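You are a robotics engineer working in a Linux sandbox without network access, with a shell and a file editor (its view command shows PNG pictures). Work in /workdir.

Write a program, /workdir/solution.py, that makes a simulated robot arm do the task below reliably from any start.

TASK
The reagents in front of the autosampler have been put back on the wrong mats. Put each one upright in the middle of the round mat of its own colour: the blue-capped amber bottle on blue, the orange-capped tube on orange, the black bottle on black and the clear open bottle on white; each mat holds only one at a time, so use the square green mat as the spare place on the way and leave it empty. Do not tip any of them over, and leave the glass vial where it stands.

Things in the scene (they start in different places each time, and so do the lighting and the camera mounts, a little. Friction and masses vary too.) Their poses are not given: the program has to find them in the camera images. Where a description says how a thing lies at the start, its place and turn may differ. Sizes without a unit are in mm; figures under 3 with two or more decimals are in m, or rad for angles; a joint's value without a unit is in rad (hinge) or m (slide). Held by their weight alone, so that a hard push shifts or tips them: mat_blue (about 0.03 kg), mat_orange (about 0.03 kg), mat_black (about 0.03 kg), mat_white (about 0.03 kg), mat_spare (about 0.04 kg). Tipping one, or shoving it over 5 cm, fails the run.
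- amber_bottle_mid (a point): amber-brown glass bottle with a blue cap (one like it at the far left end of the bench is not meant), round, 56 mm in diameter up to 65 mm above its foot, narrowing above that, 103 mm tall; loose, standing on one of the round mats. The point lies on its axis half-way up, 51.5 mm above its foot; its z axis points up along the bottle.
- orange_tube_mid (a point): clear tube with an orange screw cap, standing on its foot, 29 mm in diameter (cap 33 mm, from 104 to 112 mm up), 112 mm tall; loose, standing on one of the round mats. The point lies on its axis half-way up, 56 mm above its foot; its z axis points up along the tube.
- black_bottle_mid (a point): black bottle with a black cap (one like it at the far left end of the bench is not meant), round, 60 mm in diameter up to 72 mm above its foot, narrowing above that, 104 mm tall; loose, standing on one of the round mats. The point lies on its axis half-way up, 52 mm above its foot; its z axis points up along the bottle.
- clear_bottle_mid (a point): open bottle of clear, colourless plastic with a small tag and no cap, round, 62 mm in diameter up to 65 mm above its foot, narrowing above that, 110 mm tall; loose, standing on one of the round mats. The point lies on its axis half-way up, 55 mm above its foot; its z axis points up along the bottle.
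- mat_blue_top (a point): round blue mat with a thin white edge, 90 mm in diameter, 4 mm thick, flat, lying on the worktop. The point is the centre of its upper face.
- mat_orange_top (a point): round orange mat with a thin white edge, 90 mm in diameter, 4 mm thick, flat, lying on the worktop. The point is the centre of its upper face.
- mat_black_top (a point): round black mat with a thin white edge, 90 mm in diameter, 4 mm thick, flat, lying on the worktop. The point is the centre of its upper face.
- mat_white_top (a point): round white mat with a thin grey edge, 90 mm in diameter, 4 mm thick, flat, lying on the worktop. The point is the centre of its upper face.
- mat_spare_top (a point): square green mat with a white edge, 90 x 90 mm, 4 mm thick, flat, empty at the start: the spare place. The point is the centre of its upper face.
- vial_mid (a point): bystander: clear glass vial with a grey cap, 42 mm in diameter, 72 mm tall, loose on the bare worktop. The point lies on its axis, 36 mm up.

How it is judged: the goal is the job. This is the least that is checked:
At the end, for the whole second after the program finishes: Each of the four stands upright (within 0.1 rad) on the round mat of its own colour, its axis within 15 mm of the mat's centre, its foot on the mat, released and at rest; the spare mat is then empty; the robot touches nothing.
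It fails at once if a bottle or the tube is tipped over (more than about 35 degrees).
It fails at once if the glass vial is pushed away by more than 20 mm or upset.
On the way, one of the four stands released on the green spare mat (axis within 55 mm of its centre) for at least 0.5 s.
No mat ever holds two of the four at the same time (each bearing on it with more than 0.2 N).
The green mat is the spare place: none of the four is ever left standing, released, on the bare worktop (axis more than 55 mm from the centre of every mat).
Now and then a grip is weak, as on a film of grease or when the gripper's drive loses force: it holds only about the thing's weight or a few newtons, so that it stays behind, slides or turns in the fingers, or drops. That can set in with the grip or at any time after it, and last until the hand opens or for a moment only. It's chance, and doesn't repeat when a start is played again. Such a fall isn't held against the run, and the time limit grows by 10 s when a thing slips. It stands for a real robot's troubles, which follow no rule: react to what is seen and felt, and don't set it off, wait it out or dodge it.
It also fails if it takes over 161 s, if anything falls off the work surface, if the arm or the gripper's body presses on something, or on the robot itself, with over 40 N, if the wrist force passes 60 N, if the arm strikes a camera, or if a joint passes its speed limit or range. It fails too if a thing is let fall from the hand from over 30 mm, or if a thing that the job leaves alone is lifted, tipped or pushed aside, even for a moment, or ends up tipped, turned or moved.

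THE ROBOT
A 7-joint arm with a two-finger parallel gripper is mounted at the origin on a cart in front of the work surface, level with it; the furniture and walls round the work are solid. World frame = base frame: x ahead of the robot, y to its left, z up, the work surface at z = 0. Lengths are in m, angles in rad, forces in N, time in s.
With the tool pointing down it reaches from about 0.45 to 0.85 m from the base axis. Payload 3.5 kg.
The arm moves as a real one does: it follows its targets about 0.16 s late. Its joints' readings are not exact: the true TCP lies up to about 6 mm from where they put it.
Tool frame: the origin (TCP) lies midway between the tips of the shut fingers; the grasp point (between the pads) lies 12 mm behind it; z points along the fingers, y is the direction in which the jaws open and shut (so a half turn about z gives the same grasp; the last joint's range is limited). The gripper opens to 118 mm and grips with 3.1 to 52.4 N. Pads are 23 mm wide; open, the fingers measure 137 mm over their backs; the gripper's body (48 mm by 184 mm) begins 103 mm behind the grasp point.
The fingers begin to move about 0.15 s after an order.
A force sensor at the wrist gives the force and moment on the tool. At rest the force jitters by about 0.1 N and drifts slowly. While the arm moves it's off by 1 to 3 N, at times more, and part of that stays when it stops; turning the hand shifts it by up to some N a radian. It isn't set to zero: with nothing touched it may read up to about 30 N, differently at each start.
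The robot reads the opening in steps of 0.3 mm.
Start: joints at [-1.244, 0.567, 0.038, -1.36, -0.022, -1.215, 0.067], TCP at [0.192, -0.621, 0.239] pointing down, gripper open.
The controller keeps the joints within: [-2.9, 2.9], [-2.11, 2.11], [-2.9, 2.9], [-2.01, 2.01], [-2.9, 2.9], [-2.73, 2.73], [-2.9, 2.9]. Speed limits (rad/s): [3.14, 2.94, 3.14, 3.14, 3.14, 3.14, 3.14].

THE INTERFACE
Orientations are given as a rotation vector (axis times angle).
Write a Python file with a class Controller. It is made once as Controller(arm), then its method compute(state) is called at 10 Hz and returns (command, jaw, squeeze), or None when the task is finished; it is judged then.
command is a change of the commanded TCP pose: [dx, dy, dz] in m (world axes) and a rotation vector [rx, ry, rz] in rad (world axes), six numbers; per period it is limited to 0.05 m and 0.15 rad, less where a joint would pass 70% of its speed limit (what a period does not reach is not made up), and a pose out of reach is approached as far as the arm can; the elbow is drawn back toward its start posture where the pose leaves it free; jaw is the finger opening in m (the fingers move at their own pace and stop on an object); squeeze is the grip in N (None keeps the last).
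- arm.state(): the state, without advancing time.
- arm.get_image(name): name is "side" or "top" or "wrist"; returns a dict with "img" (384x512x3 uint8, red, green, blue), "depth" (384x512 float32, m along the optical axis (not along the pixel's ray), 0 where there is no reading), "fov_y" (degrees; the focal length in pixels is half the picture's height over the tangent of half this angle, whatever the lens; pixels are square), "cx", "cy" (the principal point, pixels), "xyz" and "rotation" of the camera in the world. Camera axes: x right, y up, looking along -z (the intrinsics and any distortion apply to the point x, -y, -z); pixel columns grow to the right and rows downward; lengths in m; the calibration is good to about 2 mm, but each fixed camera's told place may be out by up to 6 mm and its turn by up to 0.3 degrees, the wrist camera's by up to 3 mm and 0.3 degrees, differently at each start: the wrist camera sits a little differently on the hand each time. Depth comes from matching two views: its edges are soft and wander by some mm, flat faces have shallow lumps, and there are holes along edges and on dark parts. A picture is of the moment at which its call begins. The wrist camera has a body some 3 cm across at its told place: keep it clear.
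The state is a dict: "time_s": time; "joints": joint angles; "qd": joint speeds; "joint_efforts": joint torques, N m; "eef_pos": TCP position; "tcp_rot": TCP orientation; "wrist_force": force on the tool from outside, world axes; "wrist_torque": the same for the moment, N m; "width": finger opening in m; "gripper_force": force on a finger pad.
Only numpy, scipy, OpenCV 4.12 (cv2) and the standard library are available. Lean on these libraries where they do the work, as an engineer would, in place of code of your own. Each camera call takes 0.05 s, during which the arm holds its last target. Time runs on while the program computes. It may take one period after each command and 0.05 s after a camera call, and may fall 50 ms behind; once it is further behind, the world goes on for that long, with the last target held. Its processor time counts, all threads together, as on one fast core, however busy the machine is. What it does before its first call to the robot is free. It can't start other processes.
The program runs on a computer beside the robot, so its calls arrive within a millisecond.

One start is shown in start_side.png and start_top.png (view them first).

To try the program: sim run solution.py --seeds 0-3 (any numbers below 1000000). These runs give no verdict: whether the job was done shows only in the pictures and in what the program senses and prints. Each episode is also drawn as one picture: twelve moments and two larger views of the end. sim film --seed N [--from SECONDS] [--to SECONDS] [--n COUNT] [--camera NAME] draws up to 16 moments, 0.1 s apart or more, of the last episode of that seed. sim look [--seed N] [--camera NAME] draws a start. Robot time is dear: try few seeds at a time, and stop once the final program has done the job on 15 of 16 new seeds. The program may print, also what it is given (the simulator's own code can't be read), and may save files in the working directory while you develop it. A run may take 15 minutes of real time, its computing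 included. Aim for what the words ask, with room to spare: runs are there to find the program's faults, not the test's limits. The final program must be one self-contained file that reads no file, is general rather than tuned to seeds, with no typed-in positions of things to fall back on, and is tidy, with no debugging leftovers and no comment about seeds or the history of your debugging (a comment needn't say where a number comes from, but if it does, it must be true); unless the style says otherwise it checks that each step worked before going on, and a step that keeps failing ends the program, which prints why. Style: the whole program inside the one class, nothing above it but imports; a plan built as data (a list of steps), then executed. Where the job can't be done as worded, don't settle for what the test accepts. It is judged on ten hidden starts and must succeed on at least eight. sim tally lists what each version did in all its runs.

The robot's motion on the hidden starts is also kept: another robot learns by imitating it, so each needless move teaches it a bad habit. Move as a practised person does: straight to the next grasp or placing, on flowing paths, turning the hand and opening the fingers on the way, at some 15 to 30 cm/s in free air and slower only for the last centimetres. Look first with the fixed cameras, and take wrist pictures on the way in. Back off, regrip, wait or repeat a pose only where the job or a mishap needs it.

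View /workdir/start_side.png

View /workdir/start_top.png

```bash
cd /workdir; ls -la; sim --help; sim run --help; sim look --help; sim film --help; nproc; python3 -V; python3 -c "import matplotlib"
```

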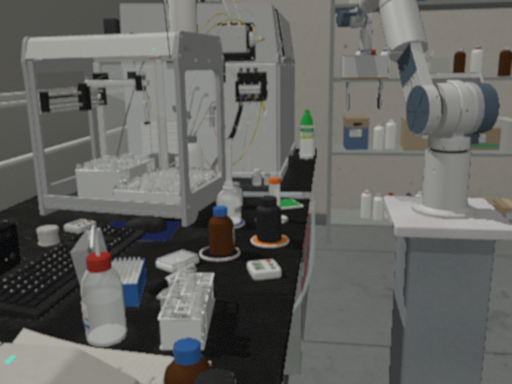

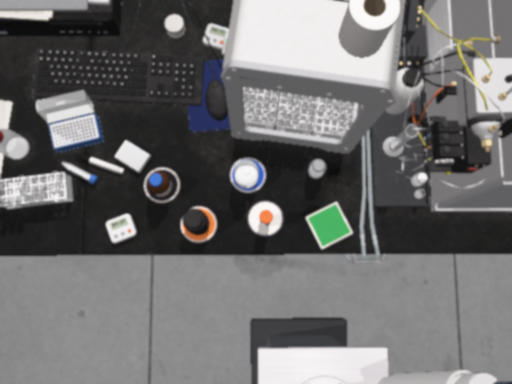

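```text
total 500
drwxr-xr-x  3 agent agent   4096 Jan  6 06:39 .
drwxr-xr-x 23 root  root    4096 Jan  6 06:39 ..
drwxr-xr-x  2 agent agent   4096 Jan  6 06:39 pics
-rw-r--r--  1 agent agent 264643 Jan  1  1970 start_side.png
-rw-r--r--  1 agent agent 231972 Jan  1  1970 start_top.png
usage: sim [-h] {run,look,film,tally} ...

positional arguments:
  {run,look,film,tally}

options:
  -h, --help            show this help message and exit
usage: sim run [-h] [--seeds SEEDS] [--film] program

positional arguments:
  program

options:
  -h, --help     show this help message and exit
  --seeds SEEDS
  --film
usage: sim look [-h] [--seed SEED] [--camera CAMERA]

options:
  -h, --help       show this help message and exit
  --seed SEED
  --camera CAMERA
usage: sim film [-h] [--seed SEED] [--from START] [--to STOP] [--n N]
                [--camera CAMERA]

options:
  -h, --help       show this help message and exit
  --seed SEED
  --from START
  --to STOP
  --n N
  --camera CAMERA
4
Python 3.13.15
Traceback (most recent call last):
  File "<string>", line 1, in <module>
    import matplotlib
ModuleNotFoundError: No module named 'matplotlib'
```

```bash
cd /workdir; mkdir -p data; cat > cap.py <<'E'
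import numpy as np, pickle, time,os
class Controller:
    def __init__(s, arm):
        s.arm=arm
    def compute(s, st):
        d={n:s.arm.get_image(n) for n in ("top","side","wrist")}
        d['top2']=s.arm.get_image('top')
        d['st']=st
        k=len(os.listdir('/workdir/data'))
        pickle.dump(d,open('/workdir/data/s%d_%d.pkl'%(k,os.getpid()),'wb'))
        print(st)
        for n in ("top","side","wrist"): print(n,{a:b for a,b in d[n].items() if a not in('img','depth')})
        return None
E
time sim run cap.py --seeds 0-5; ls data pics
```

```text
seed 0: ran (1.5 s)
  peaks (forces smoothed over 0.04 s; joint_speed as a share of its limit): {'wrist_N': 0.12, 'joint_speed': 0.0}
  printed:
    {'time_s': 0.0, 'joints': array([-1.24420198,  0.56744044,  0.03860832, -1.36060729, -0.0220162 ,
           -1.21530033,  0.06700338]), 'qd': array([-0.00099468, -0.00064295, -0.00098996, -0.00029596,  0.00063889,
            0.00189063,  0.00012903]), 'joint_efforts': array([-7.80591174e-03, -5.49346039e+01, -1.66984534e+00,  1.17825182e+01,
           -5.62033272e-01, -2.65265024e-02,  7.75764907e-03]), 'eef_pos': array([ 0.19192106, -0.62072857,  0.2377613 ]), 'tcp_rot': array([-2.52766059e+00,  1.86423838e+00,  1.66987237e-03]), 'wrist_force': array([ 2.86062134,  5.4431531 , -9.11377513]), 'wrist_torque': array([ 0.1771501 , -0.01253934,  0.04514135]), 'gripper_force': 0.0, 'width': 0.11786}
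    top {'fov_y': 38.67211276958961, 'cx': 257.79383468677383, 'cy': 192.82732744370713, 'xyz': array([0.33494373, 0.1855448 , 1.36658556]), 'rotation': array([ 0.12364383, -0.12671752, -1.56438405])}
    side {'fov_y': 41.43718978268478, 'cx': 251.4678868547372, 'cy': 189.8591771288869, 'xyz': array([0.30763738, 1.4289438 , 0.40455509]), 'rotation': array([ 0.16963178, -1.84114741, -2.3863978 ])}
    wrist {'fov_y': 66.67112859440995, 'cx': 257.12258524949965, 'cy': 191.9225383823057, 'xyz': array([ 0.23338281, -0.68540675,  0.42336846]), 'rotation': array([-0.04970798,  0.34621502, -2.82261377])}
seed 1: ran (1.5 s)
  peaks (forces smoothed over 0.04 s; joint_speed as a share of its limit): {'wrist_N': 0.12, 'joint_speed': 0.0}
  printed:
    {'time_s': 0.0, 'joints': array([-1.24419971,  0.56744251,  0.03860516, -1.36060955, -0.02201556,
           -1.21529432,  0.06699889]), 'qd': array([-0.00084545, -0.00026394,  0.00095712,  0.00058692,  0.00076699,
            0.00111597,  0.00042141]), 'joint_efforts': array([-6.67117212e-03, -5.49261604e+01, -1.66578622e+00,  1.17925693e+01,
           -5.54511874e-01, -2.32835913e-02,  7.62544594e-03]), 'eef_pos': array([ 0.1919212 , -0.62072918,  0.23775926]), 'tcp_rot': array([-2.52766560e+00,  1.86423445e+00,  1.66859965e-03]), 'wrist_force': array([ 0.79539124, -5.22830322, -2.35116746]), 'wrist_torque': array([ 0.01669637, -0.01677104,  0.0168723 ]), 'gripper_force': 0.0, 'width': 0.11786}
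    top {'fov_y': 38.67211276958961, 'cx': 257.79383468677383, 'cy': 192.82732744370713, 'xyz': array([0.33471996, 0.1748542 , 1.36210181]), 'rotation': array([ 0.10203204, -0.11047321, -1.58703037])}
    side {'fov_y': 41.43718978268478, 'cx': 251.4678868547372, 'cy': 189.8591771288869, 'xyz': array([0.32521969, 1.4339354 , 0.42775766]), 'rotation': array([ 0.1455321 , -1.82195033, -2.41356372])}
    wrist {'fov_y': 66.67112859440995, 'cx': 257.12258524949965, 'cy': 191.9225383823057, 'xyz': array([ 0.23337939, -0.68540742,  0.42336995]), 'rotation': array([-0.04970798,  0.34621502, -2.82261377])}
seed 2: ran (1.5 s)
  peaks (forces smoothed over 0.04 s; joint_speed as a share of its limit): {'wrist_N': 0.12, 'joint_speed': 0.0}
  printed:
    {'time_s': 0.0, 'joints': array([-1.24419666,  0.56744259,  0.03860662, -1.36060751, -0.02201803,
           -1.2152925 ,  0.06700041]), 'qd': array([ 0.00066205,  0.00014325,  0.00046684, -0.00103997,  0.00064101,
            0.00059524,  0.00010594]), 'joint_efforts': array([-7.95823645e-03, -5.49339106e+01, -1.67840576e+00,  1.17824261e+01,
           -5.59720074e-01, -2.59534513e-02, -1.37537490e-03]), 'eef_pos': array([ 0.19192375, -0.62073026,  0.23775999]), 'tcp_rot': array([-2.52767165e+00,  1.86423191e+00,  1.66485326e-03]), 'wrist_force': array([-0.21437264, -1.96009064, -7.83162407]), 'wrist_torque': array([ 0.04093397, -0.11218948,  0.02487296]), 'gripper_force': 0.0, 'width': 0.11786}
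    top {'fov_y': 38.67211276958961, 'cx': 257.79383468677383, 'cy': 192.82732744370713, 'xyz': array([0.32099188, 0.16732964, 1.39097078]), 'rotation': array([ 0.12636905, -0.11835135, -1.59698308])}
    side {'fov_y': 41.43718978268478, 'cx': 251.4678868547372, 'cy': 189.8591771288869, 'xyz': array([0.33029876, 1.42888275, 0.42284473]), 'rotation': array([ 0.18127734, -1.82823068, -2.40273071])}
    wrist {'fov_y': 66.67112859440995, 'cx': 257.12258524949965, 'cy': 191.9225383823057, 'xyz': array([ 0.23338174, -0.68540717,  0.42336865]), 'rotation': array([-0.04970798,  0.34621502, -2.82261377])}
seed 3: ran (1.5 s)
  peaks (forces smoothed over 0.04 s; joint_speed as a share of its limit): {'wrist_N': 0.12, 'joint_speed': 0.0}
  printed:
    {'time_s': 0.0, 'joints': array([-1.24419886,  0.56744218,  0.03860435, -1.36060776, -0.0220125 ,
           -1.21529552,  0.06700112]), 'qd': array([ 1.29336079e-04,  3.44663262e-04, -3.46157793e-04, -8.02356227e-04,
            1.46574790e-04, -2.79643042e-04, -2.71460085e-05]), 'joint_efforts': array([ 6.14158001e-04, -5.49303049e+01, -1.67399748e+00,  1.17747150e+01,
           -5.59939591e-01, -2.10526086e-02,  9.38764894e-03]), 'eef_pos': array([ 0.19192231, -0.62072915,  0.23776004]), 'tcp_rot': array([-2.52766142e+00,  1.86423753e+00,  1.66537142e-03]), 'wrist_force': array([2.58111234, 0.02064065, 0.30163036]), 'wrist_torque': array([-0.00582285, -0.03852782,  0.01308633]), 'gripper_force': 0.0, 'width': 0.11786}
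    top {'fov_y': 38.67211276958961, 'cx': 257.79383468677383, 'cy': 192.82732744370713, 'xyz': array([0.33624219, 0.16690352, 1.38588769]), 'rotation': array([ 0.11466958, -0.10901158, -1.58059373])}
    side {'fov_y': 41.43718978268478, 'cx': 251.4678868547372, 'cy': 189.8591771288869, 'xyz': array([0.30725137, 1.42642602, 0.41954124]), 'rotation': array([ 0.13814923, -1.79924353, -2.36599389])}
    wrist {'fov_y': 66.67112859440995, 'cx': 257.12258524949965, 'cy': 191.9225383823057, 'xyz': array([ 0.23338263, -0.68540585,  0.42336977]), 'rotation': array([-0.04970798,  0.34621502, -2.82261377])}
seed 4: ran (1.5 s)
  peaks (forces smoothed over 0.04 s; joint_speed as a share of its limit): {'wrist_N': 0.12, 'joint_speed': 0.0}
  printed:
    {'time_s': 0.0, 'joints': array([-1.24419918,  0.56744261,  0.03860598, -1.36060594, -0.02201508,
           -1.21529567,  0.0669962 ]), 'qd': array([-2.69202304e-04, -6.73484371e-04, -6.13283594e-04, -5.52695123e-05,
            5.37986971e-04,  1.36881611e-04, -2.97920767e-05]), 'joint_efforts': array([-4.92812532e-03, -5.49407440e+01, -1.67708302e+00,  1.17839745e+01,
           -5.63780662e-01, -1.48377022e-02, -3.42082152e-03]), 'eef_pos': array([ 0.19192255, -0.62073012,  0.23776046]), 'tcp_rot': array([-2.52766939e+00,  1.86423006e+00,  1.66498841e-03]), 'wrist_force': array([-6.45898523, -0.56843399, -1.93752645]), 'wrist_torque': array([-0.01718112,  0.16767826,  0.06862385]), 'gripper_force': 0.0, 'width': 0.11786}
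    top {'fov_y': 38.67211276958961, 'cx': 257.79383468677383, 'cy': 192.82732744370713, 'xyz': array([0.33691003, 0.17306093, 1.35869955]), 'rotation': array([ 0.12223956, -0.13239963, -1.59930165])}
    side {'fov_y': 41.43718978268478, 'cx': 251.4678868547372, 'cy': 189.8591771288869, 'xyz': array([0.31423682, 1.4352058 , 0.42831975]), 'rotation': array([ 0.13698009, -1.8132713 , -2.35955939])}
    wrist {'fov_y': 66.67112859440995, 'cx': 257.12258524949965, 'cy': 191.9225383823057, 'xyz': array([ 0.23337707, -0.68540832,  0.42337036]), 'rotation': array([-0.04970798,  0.34621502, -2.82261377])}
seed 5: ran (1.5 s)
  peaks (forces smoothed over 0.04 s; joint_speed as a share of its limit): {'wrist_N': 0.12, 'joint_speed': 0.0}
  printed:
    {'time_s': 0.0, 'joints': array([-1.24419869,  0.5674402 ,  0.03860539, -1.36061122, -0.02201465,
           -1.21529853,  0.06699551]), 'qd': array([-0.0004747 , -0.00112493,  0.00016558, -0.00031187,  0.00059642,
           -0.00094584, -0.00062149]), 'joint_efforts': array([-1.40634575e-03, -5.49427948e+01, -1.66934438e+00,  1.17708285e+01,
           -5.65304319e-01, -2.80503909e-02,  1.12033303e-02]), 'eef_pos': array([ 0.19192148, -0.62072686,  0.23776009]), 'tcp_rot': array([-2.52766748e+00,  1.86422741e+00,  1.67255303e-03]), 'wrist_force': array([ 1.2227077 , -6.39391746, -1.25847361]), 'wrist_torque': array([-0.43268058, -0.03980757, -0.1951385 ]), 'gripper_force': 0.0, 'width': 0.11786}
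    top {'fov_y': 38.67211276958961, 'cx': 257.79383468677383, 'cy': 192.82732744370713, 'xyz': array([0.31132915, 0.17324546, 1.38870775]), 'rotation': array([ 0.12942269, -0.13347491, -1.58636553])}
    side {'fov_y': 41.43718978268478, 'cx': 251.4678868547372, 'cy': 189.8591771288869, 'xyz': array([0.33617552, 1.42374141, 0.41363788]), 'rotation': array([ 0.16057616, -1.83204744, -2.41786276])}
    wrist {'fov_y': 66.67112859440995, 'cx': 257.12258524949965, 'cy': 191.9225383823057, 'xyz': array([ 0.23338415, -0.68540644,  0.42336793]), 'rotation': array([-0.04970798,  0.34621502, -2.82261377])}
6 run
data:
s0_870.pkl
s1_875.pkl
s2_871.pkl
s3_874.pkl
s4_912.pkl
s5_909.pkl

pics:

real	0m35.019s
user	0m0.084s
sys	0m0.013s
```

```bash
cd /workdir; cat > v.py <<'E'
import pickle,glob,cv2,numpy as np
from scipy.spatial.transform import Rotation as R
def cloud(c):
    h,w=c['depth'].shape; f=h/2/np.tan(np.radians(c['fov_y'])/2)
    v,u=np.mgrid[:h,:w]; d=c['depth']
    P=np.stack([(u-c['cx'])/f*d,-(v-c['cy'])/f*d,-d],-1)
    return P@R.from_rotvec(c['rotation']).as_matrix().T+c['xyz']
if __name__=='__main__':
  rows=[];sides=[]
  for f in sorted(glob.glob('data/s*.pkl')):
    d=pickle.load(open(f,'rb')); c=d['top']; P=cloud(c)
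    z=cv2.applyColorMap(np.clip((P[...,2]+.02)/.15*255,0,255).astype('u1'),cv2.COLORMAP_TURBO); z[c['depth']==0]=0
    sl=np.s_[110:280,90:400]
    rows.append(cv2.resize(np.hstack([c['img'][...,::-1][sl],z[sl]]),None,fx=3,fy=3,interpolation=cv2.INTER_NEAREST))
    c=d['side'];P=cloud(c)
    z=cv2.applyColorMap(np.clip((P[...,1]+.2)/.8*255,0,255).astype('u1'),cv2.COLORMAP_TURBO); z[c['depth']==0]=0
    sl=np.s_[150:290,160:340]
    sides.append(cv2.resize(np.hstack([c['img'][...,::-1][sl],z[sl]]),None,fx=2.5,fy=2.5,interpolation=cv2.INTER_NEAREST))
  cv2.imwrite('a.png',np.vstack(rows[:3]));cv2.imwrite('b.png',np.vstack(rows[3:6]))
  cv2.imwrite('c.png',np.hstack([np.vstack(sides[:3]),np.vstack(sides[3:6])]))
  cv2.imwrite('w.png',d['wrist']['img'][...,::-1])
E
python3 v.py
```

View /workdir/a.png

View /workdir/b.png

View /workdir/c.png

View /workdir/w.png

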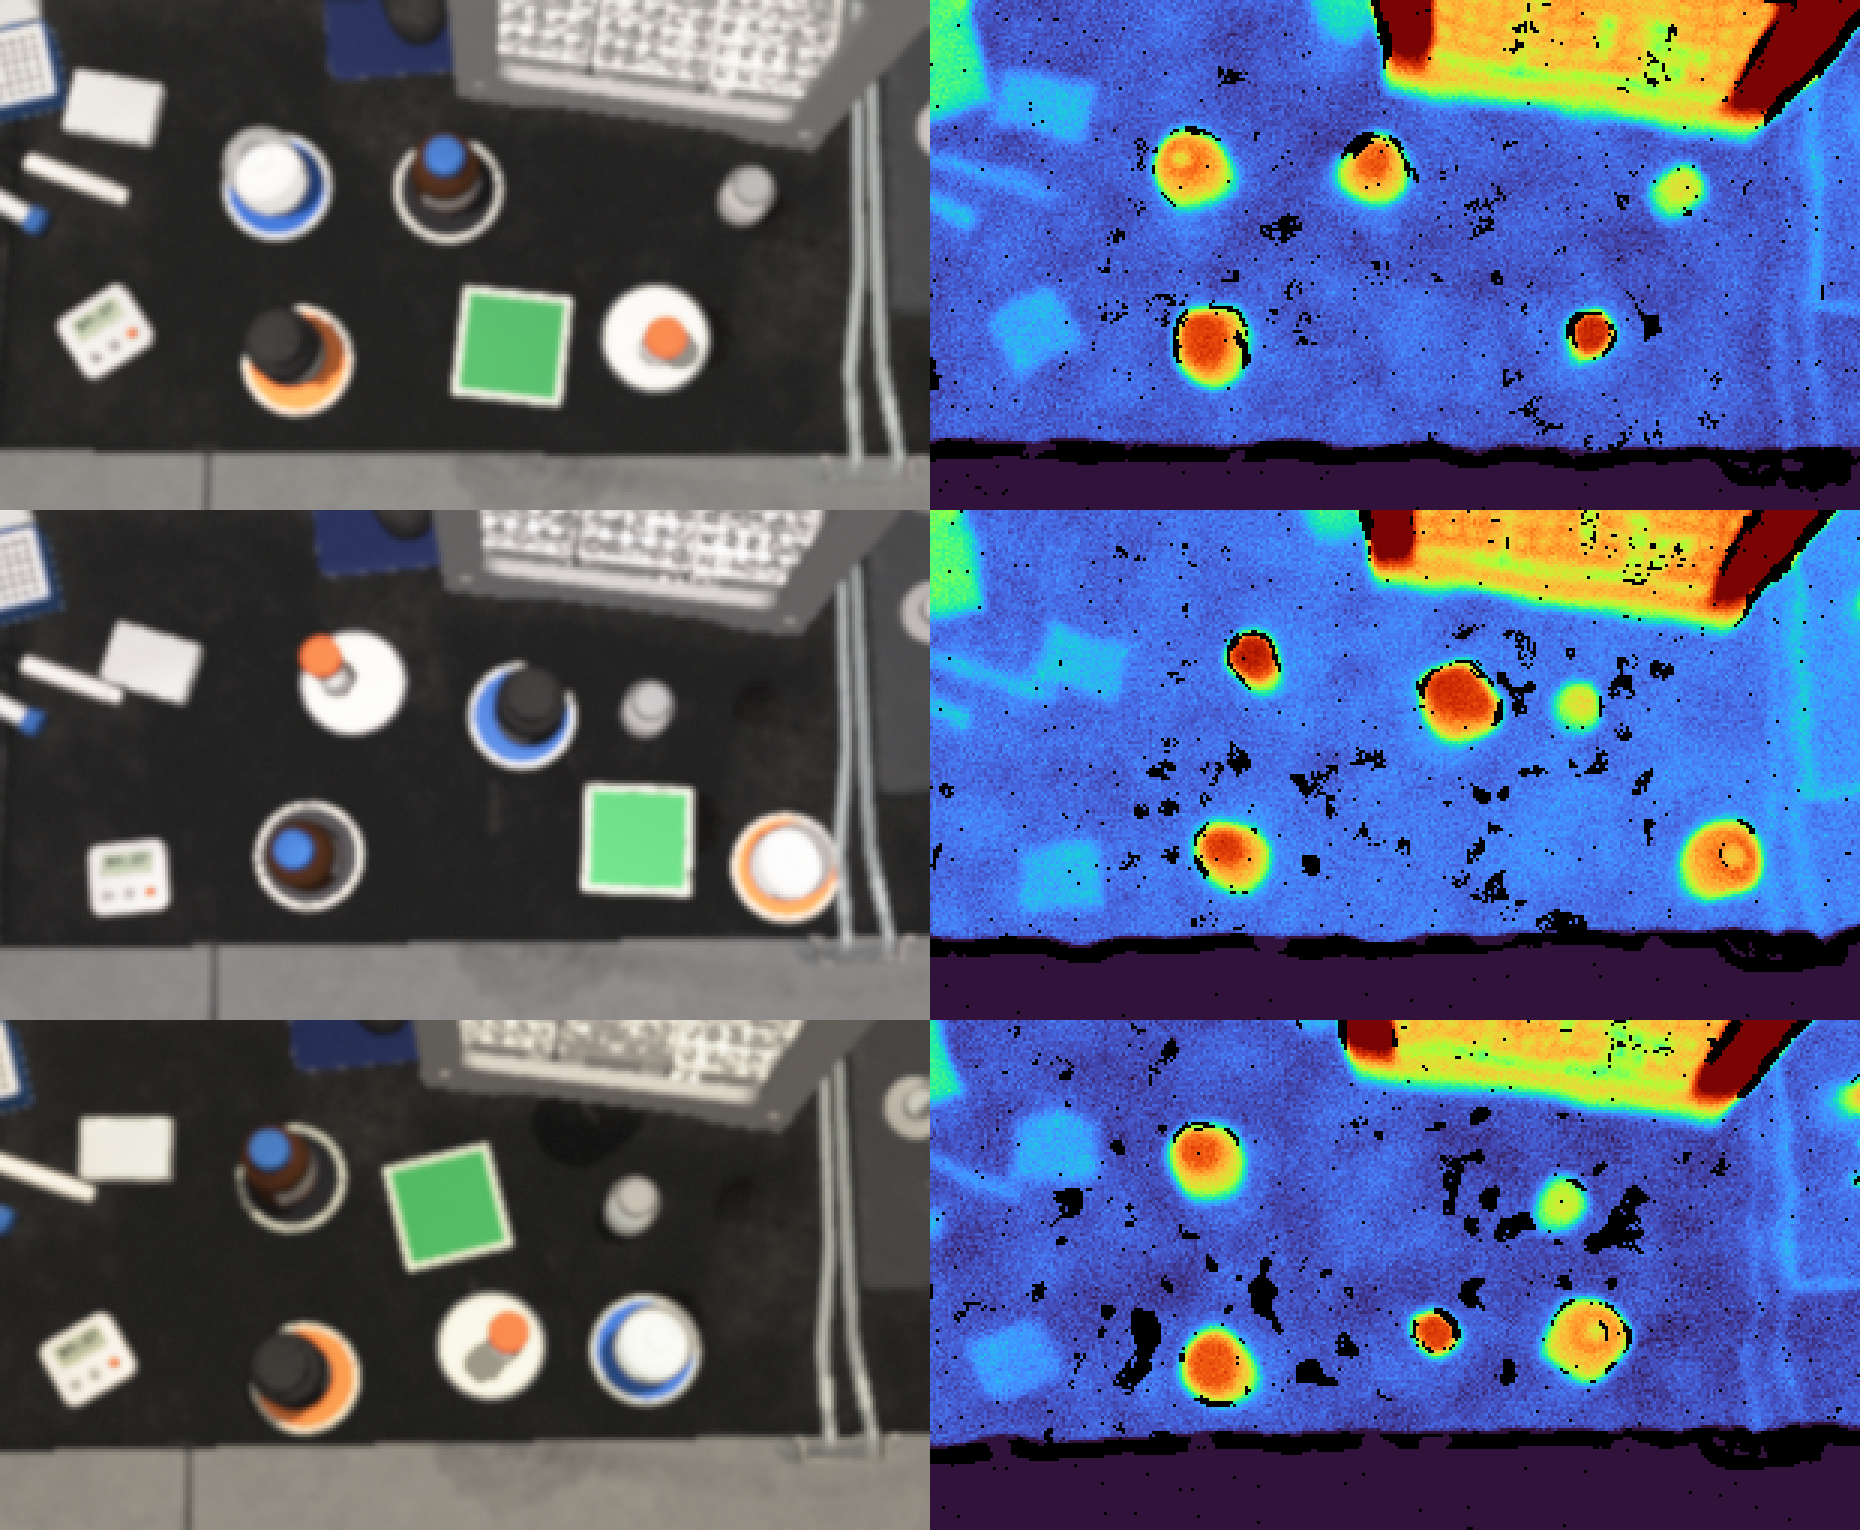

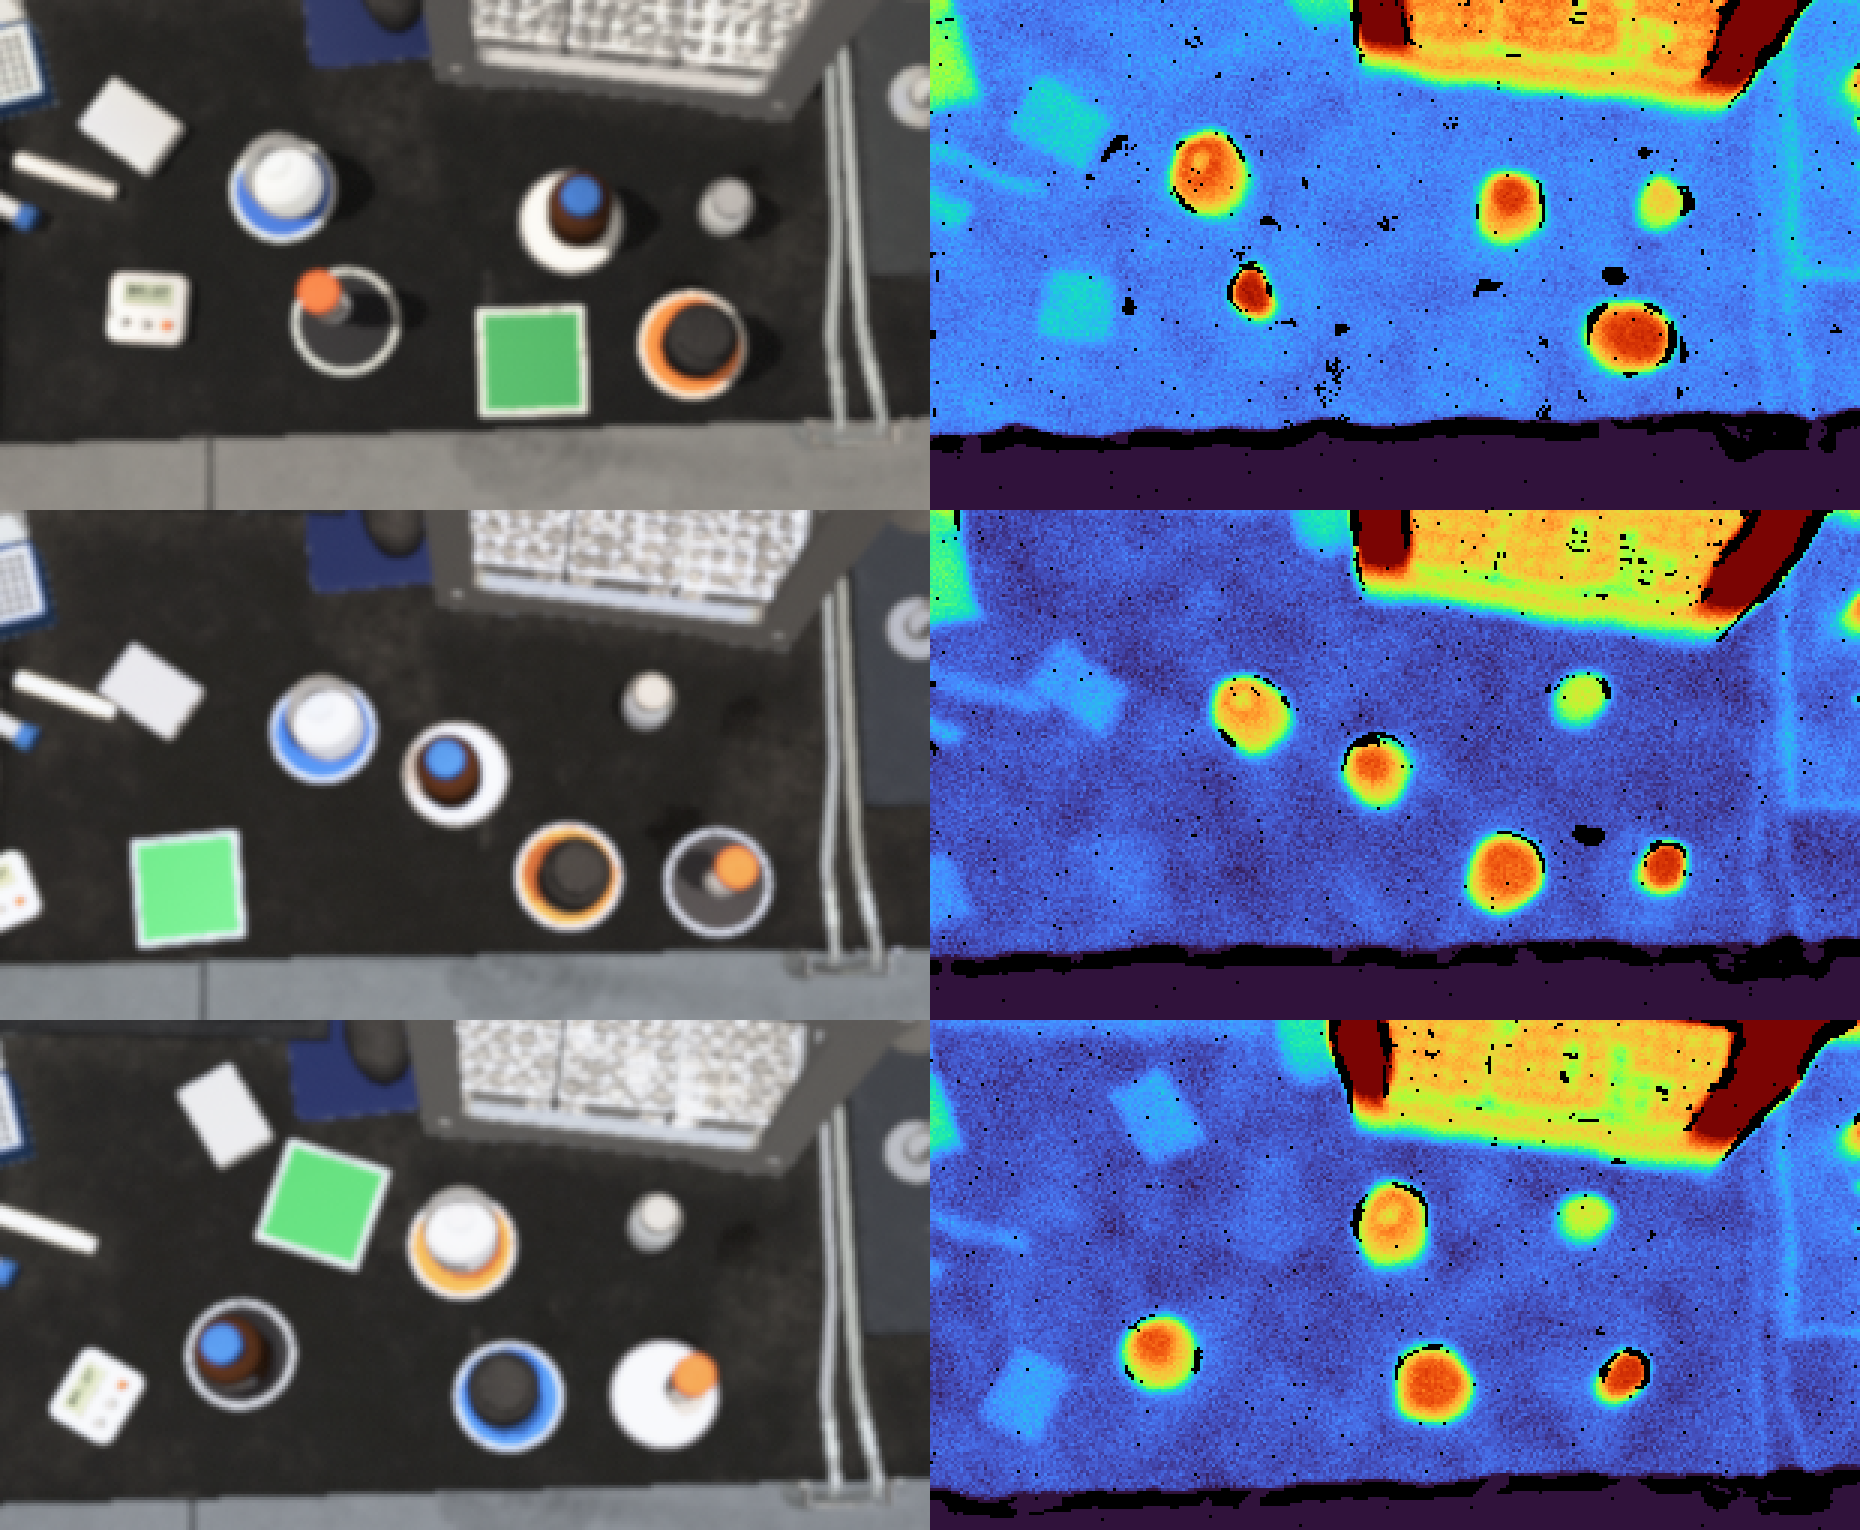

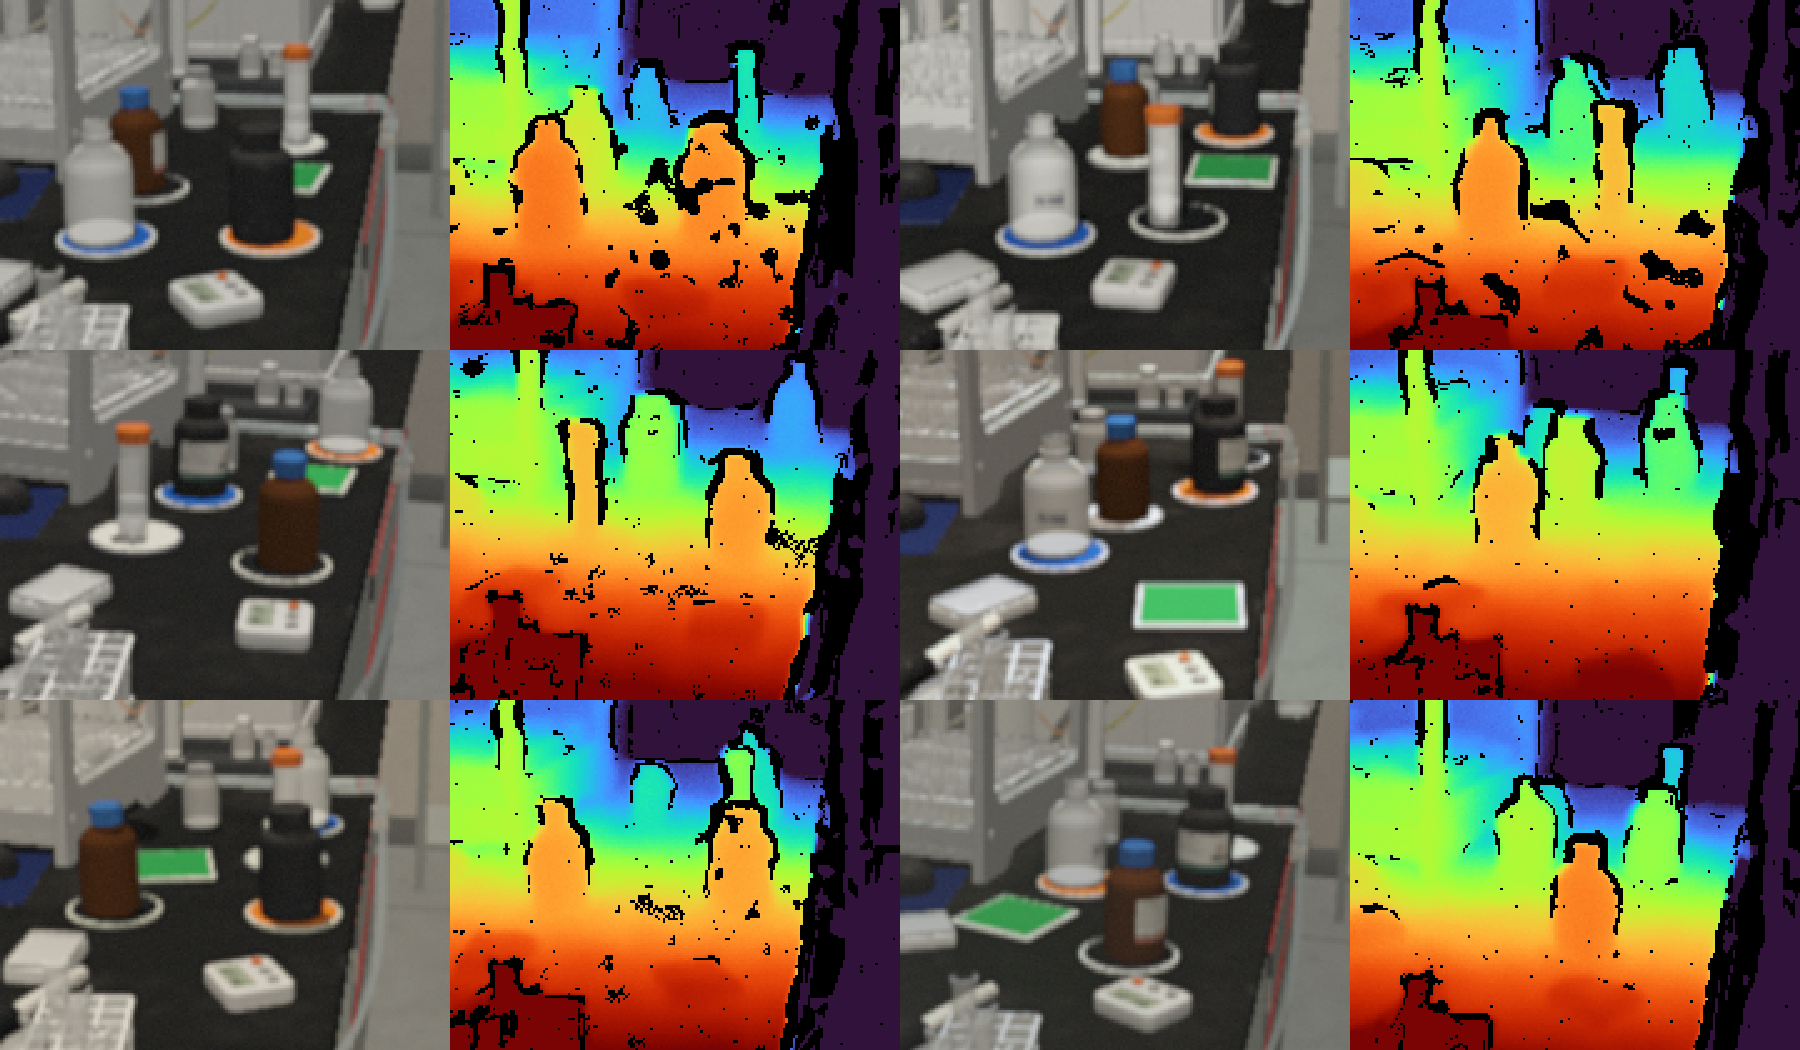

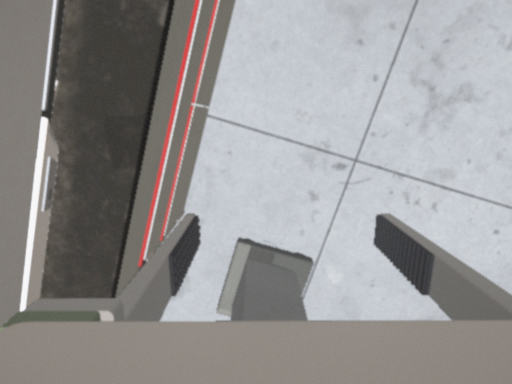

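```bash
cd /workdir; cat > v2.py <<'E'
from v import *
np.set_printoptions(precision=4,suppress=True)
ims=[]
for f in sorted(glob.glob('data/s*.pkl'))[:2]:
    d=pickle.load(open(f,'rb'))
    H=np.full((400,600),-.1)
    for n in('top','side'):
        c=d[n];P=cloud(c)[c['depth']>0]
        i=((1.1-P[:,0])/.003).astype(int);j=((0.9-P[:,1])/.003).astype(int)
        k=(i>=0)&(i<400)&(j>=0)&(j<600)
        np.maximum.at(H,(i[k],j[k]),P[k,2])
    im=cv2.applyColorMap(np.clip((H+.05)/.7*255,0,255).astype('u1'),cv2.COLORMAP_TURBO)
    im=cv2.resize(im,None,fx=2,fy=2,interpolation=0)
    for x in np.arange(0,1.1,.1):
        r=int((1.1-x)/.0015);im[min(r,799),::4]=255;cv2.putText(im,'%.1f'%x,(0,r),0,.5,(255,255,255))
    for y in np.arange(-.8,.9,.1):
        r=int((.9-y)/.0015);im[::4,r]=255;cv2.putText(im,'%.1f'%y,(r,790),0,.5,(255,255,255))
    ims.append(im)
    P=cloud(d['top']).reshape(-1,3);k=(P[:,0]>.6)&(P[:,0]<.75)&(P[:,1]>-.05)&(P[:,1]<.25)&(P[:,2]>.2);print(np.percentile(P[k],[1,50,99],axis=0))
    st=d['st'];Rt=R.from_rotvec(st['tcp_rot']);c=d['wrist']
    print(Rt.as_matrix(),Rt.inv().apply(c['xyz']-st['eef_pos']),(Rt.inv()*R.from_rotvec(c['rotation'])).as_matrix())
cv2.imwrite('a.png',np.vstack(ims))
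E
python3 v2.py; sim look --seed 7; ls pics
```

View /workdir/a.png

```text
[[ 0.6487 -0.0485  0.2398]
 [ 0.6985  0.0555  0.484 ]
 [ 0.7486  0.2187  0.5957]]
[[ 0.2954 -0.9554 -0.0004]
 [-0.9554 -0.2954  0.0013]
 [-0.0013 -0.     -1.    ]] [ 0.0738 -0.0205 -0.1857] [[-0.0004  0.9707  0.2401]
 [ 1.      0.      0.0018]
 [ 0.0017  0.2401 -0.9707]]
[[ 0.6453 -0.0479  0.2639]
 [ 0.6971  0.0581  0.4883]
 [ 0.7486  0.2138  0.5993]]
[[ 0.2954 -0.9554 -0.0004]
 [-0.9554 -0.2954  0.0013]
 [-0.0013 -0.     -1.    ]] [ 0.0738 -0.0205 -0.1857] [[-0.0004  0.9707  0.2401]
 [ 1.      0.      0.0018]
 [ 0.0017  0.2401 -0.9707]]
picture: /workdir/pics/look_1.png
look_1.png
```

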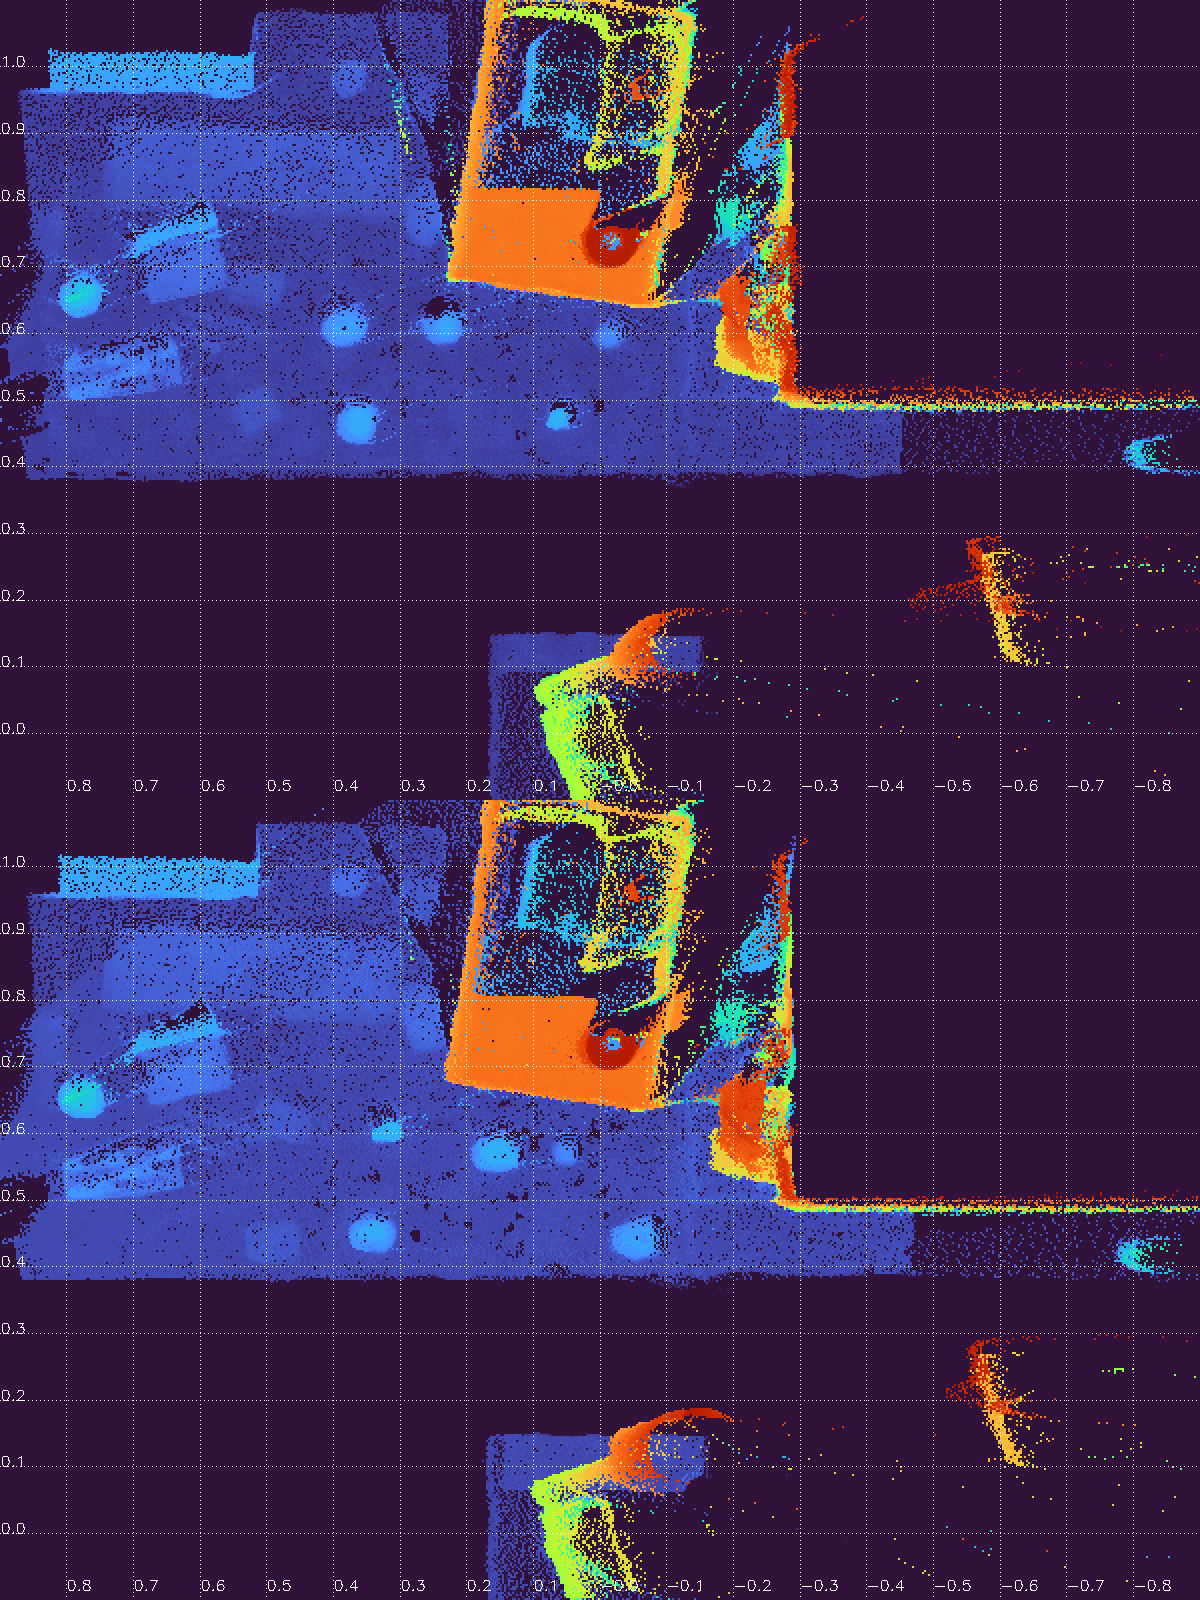

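View /workdir/pics/look_1.png

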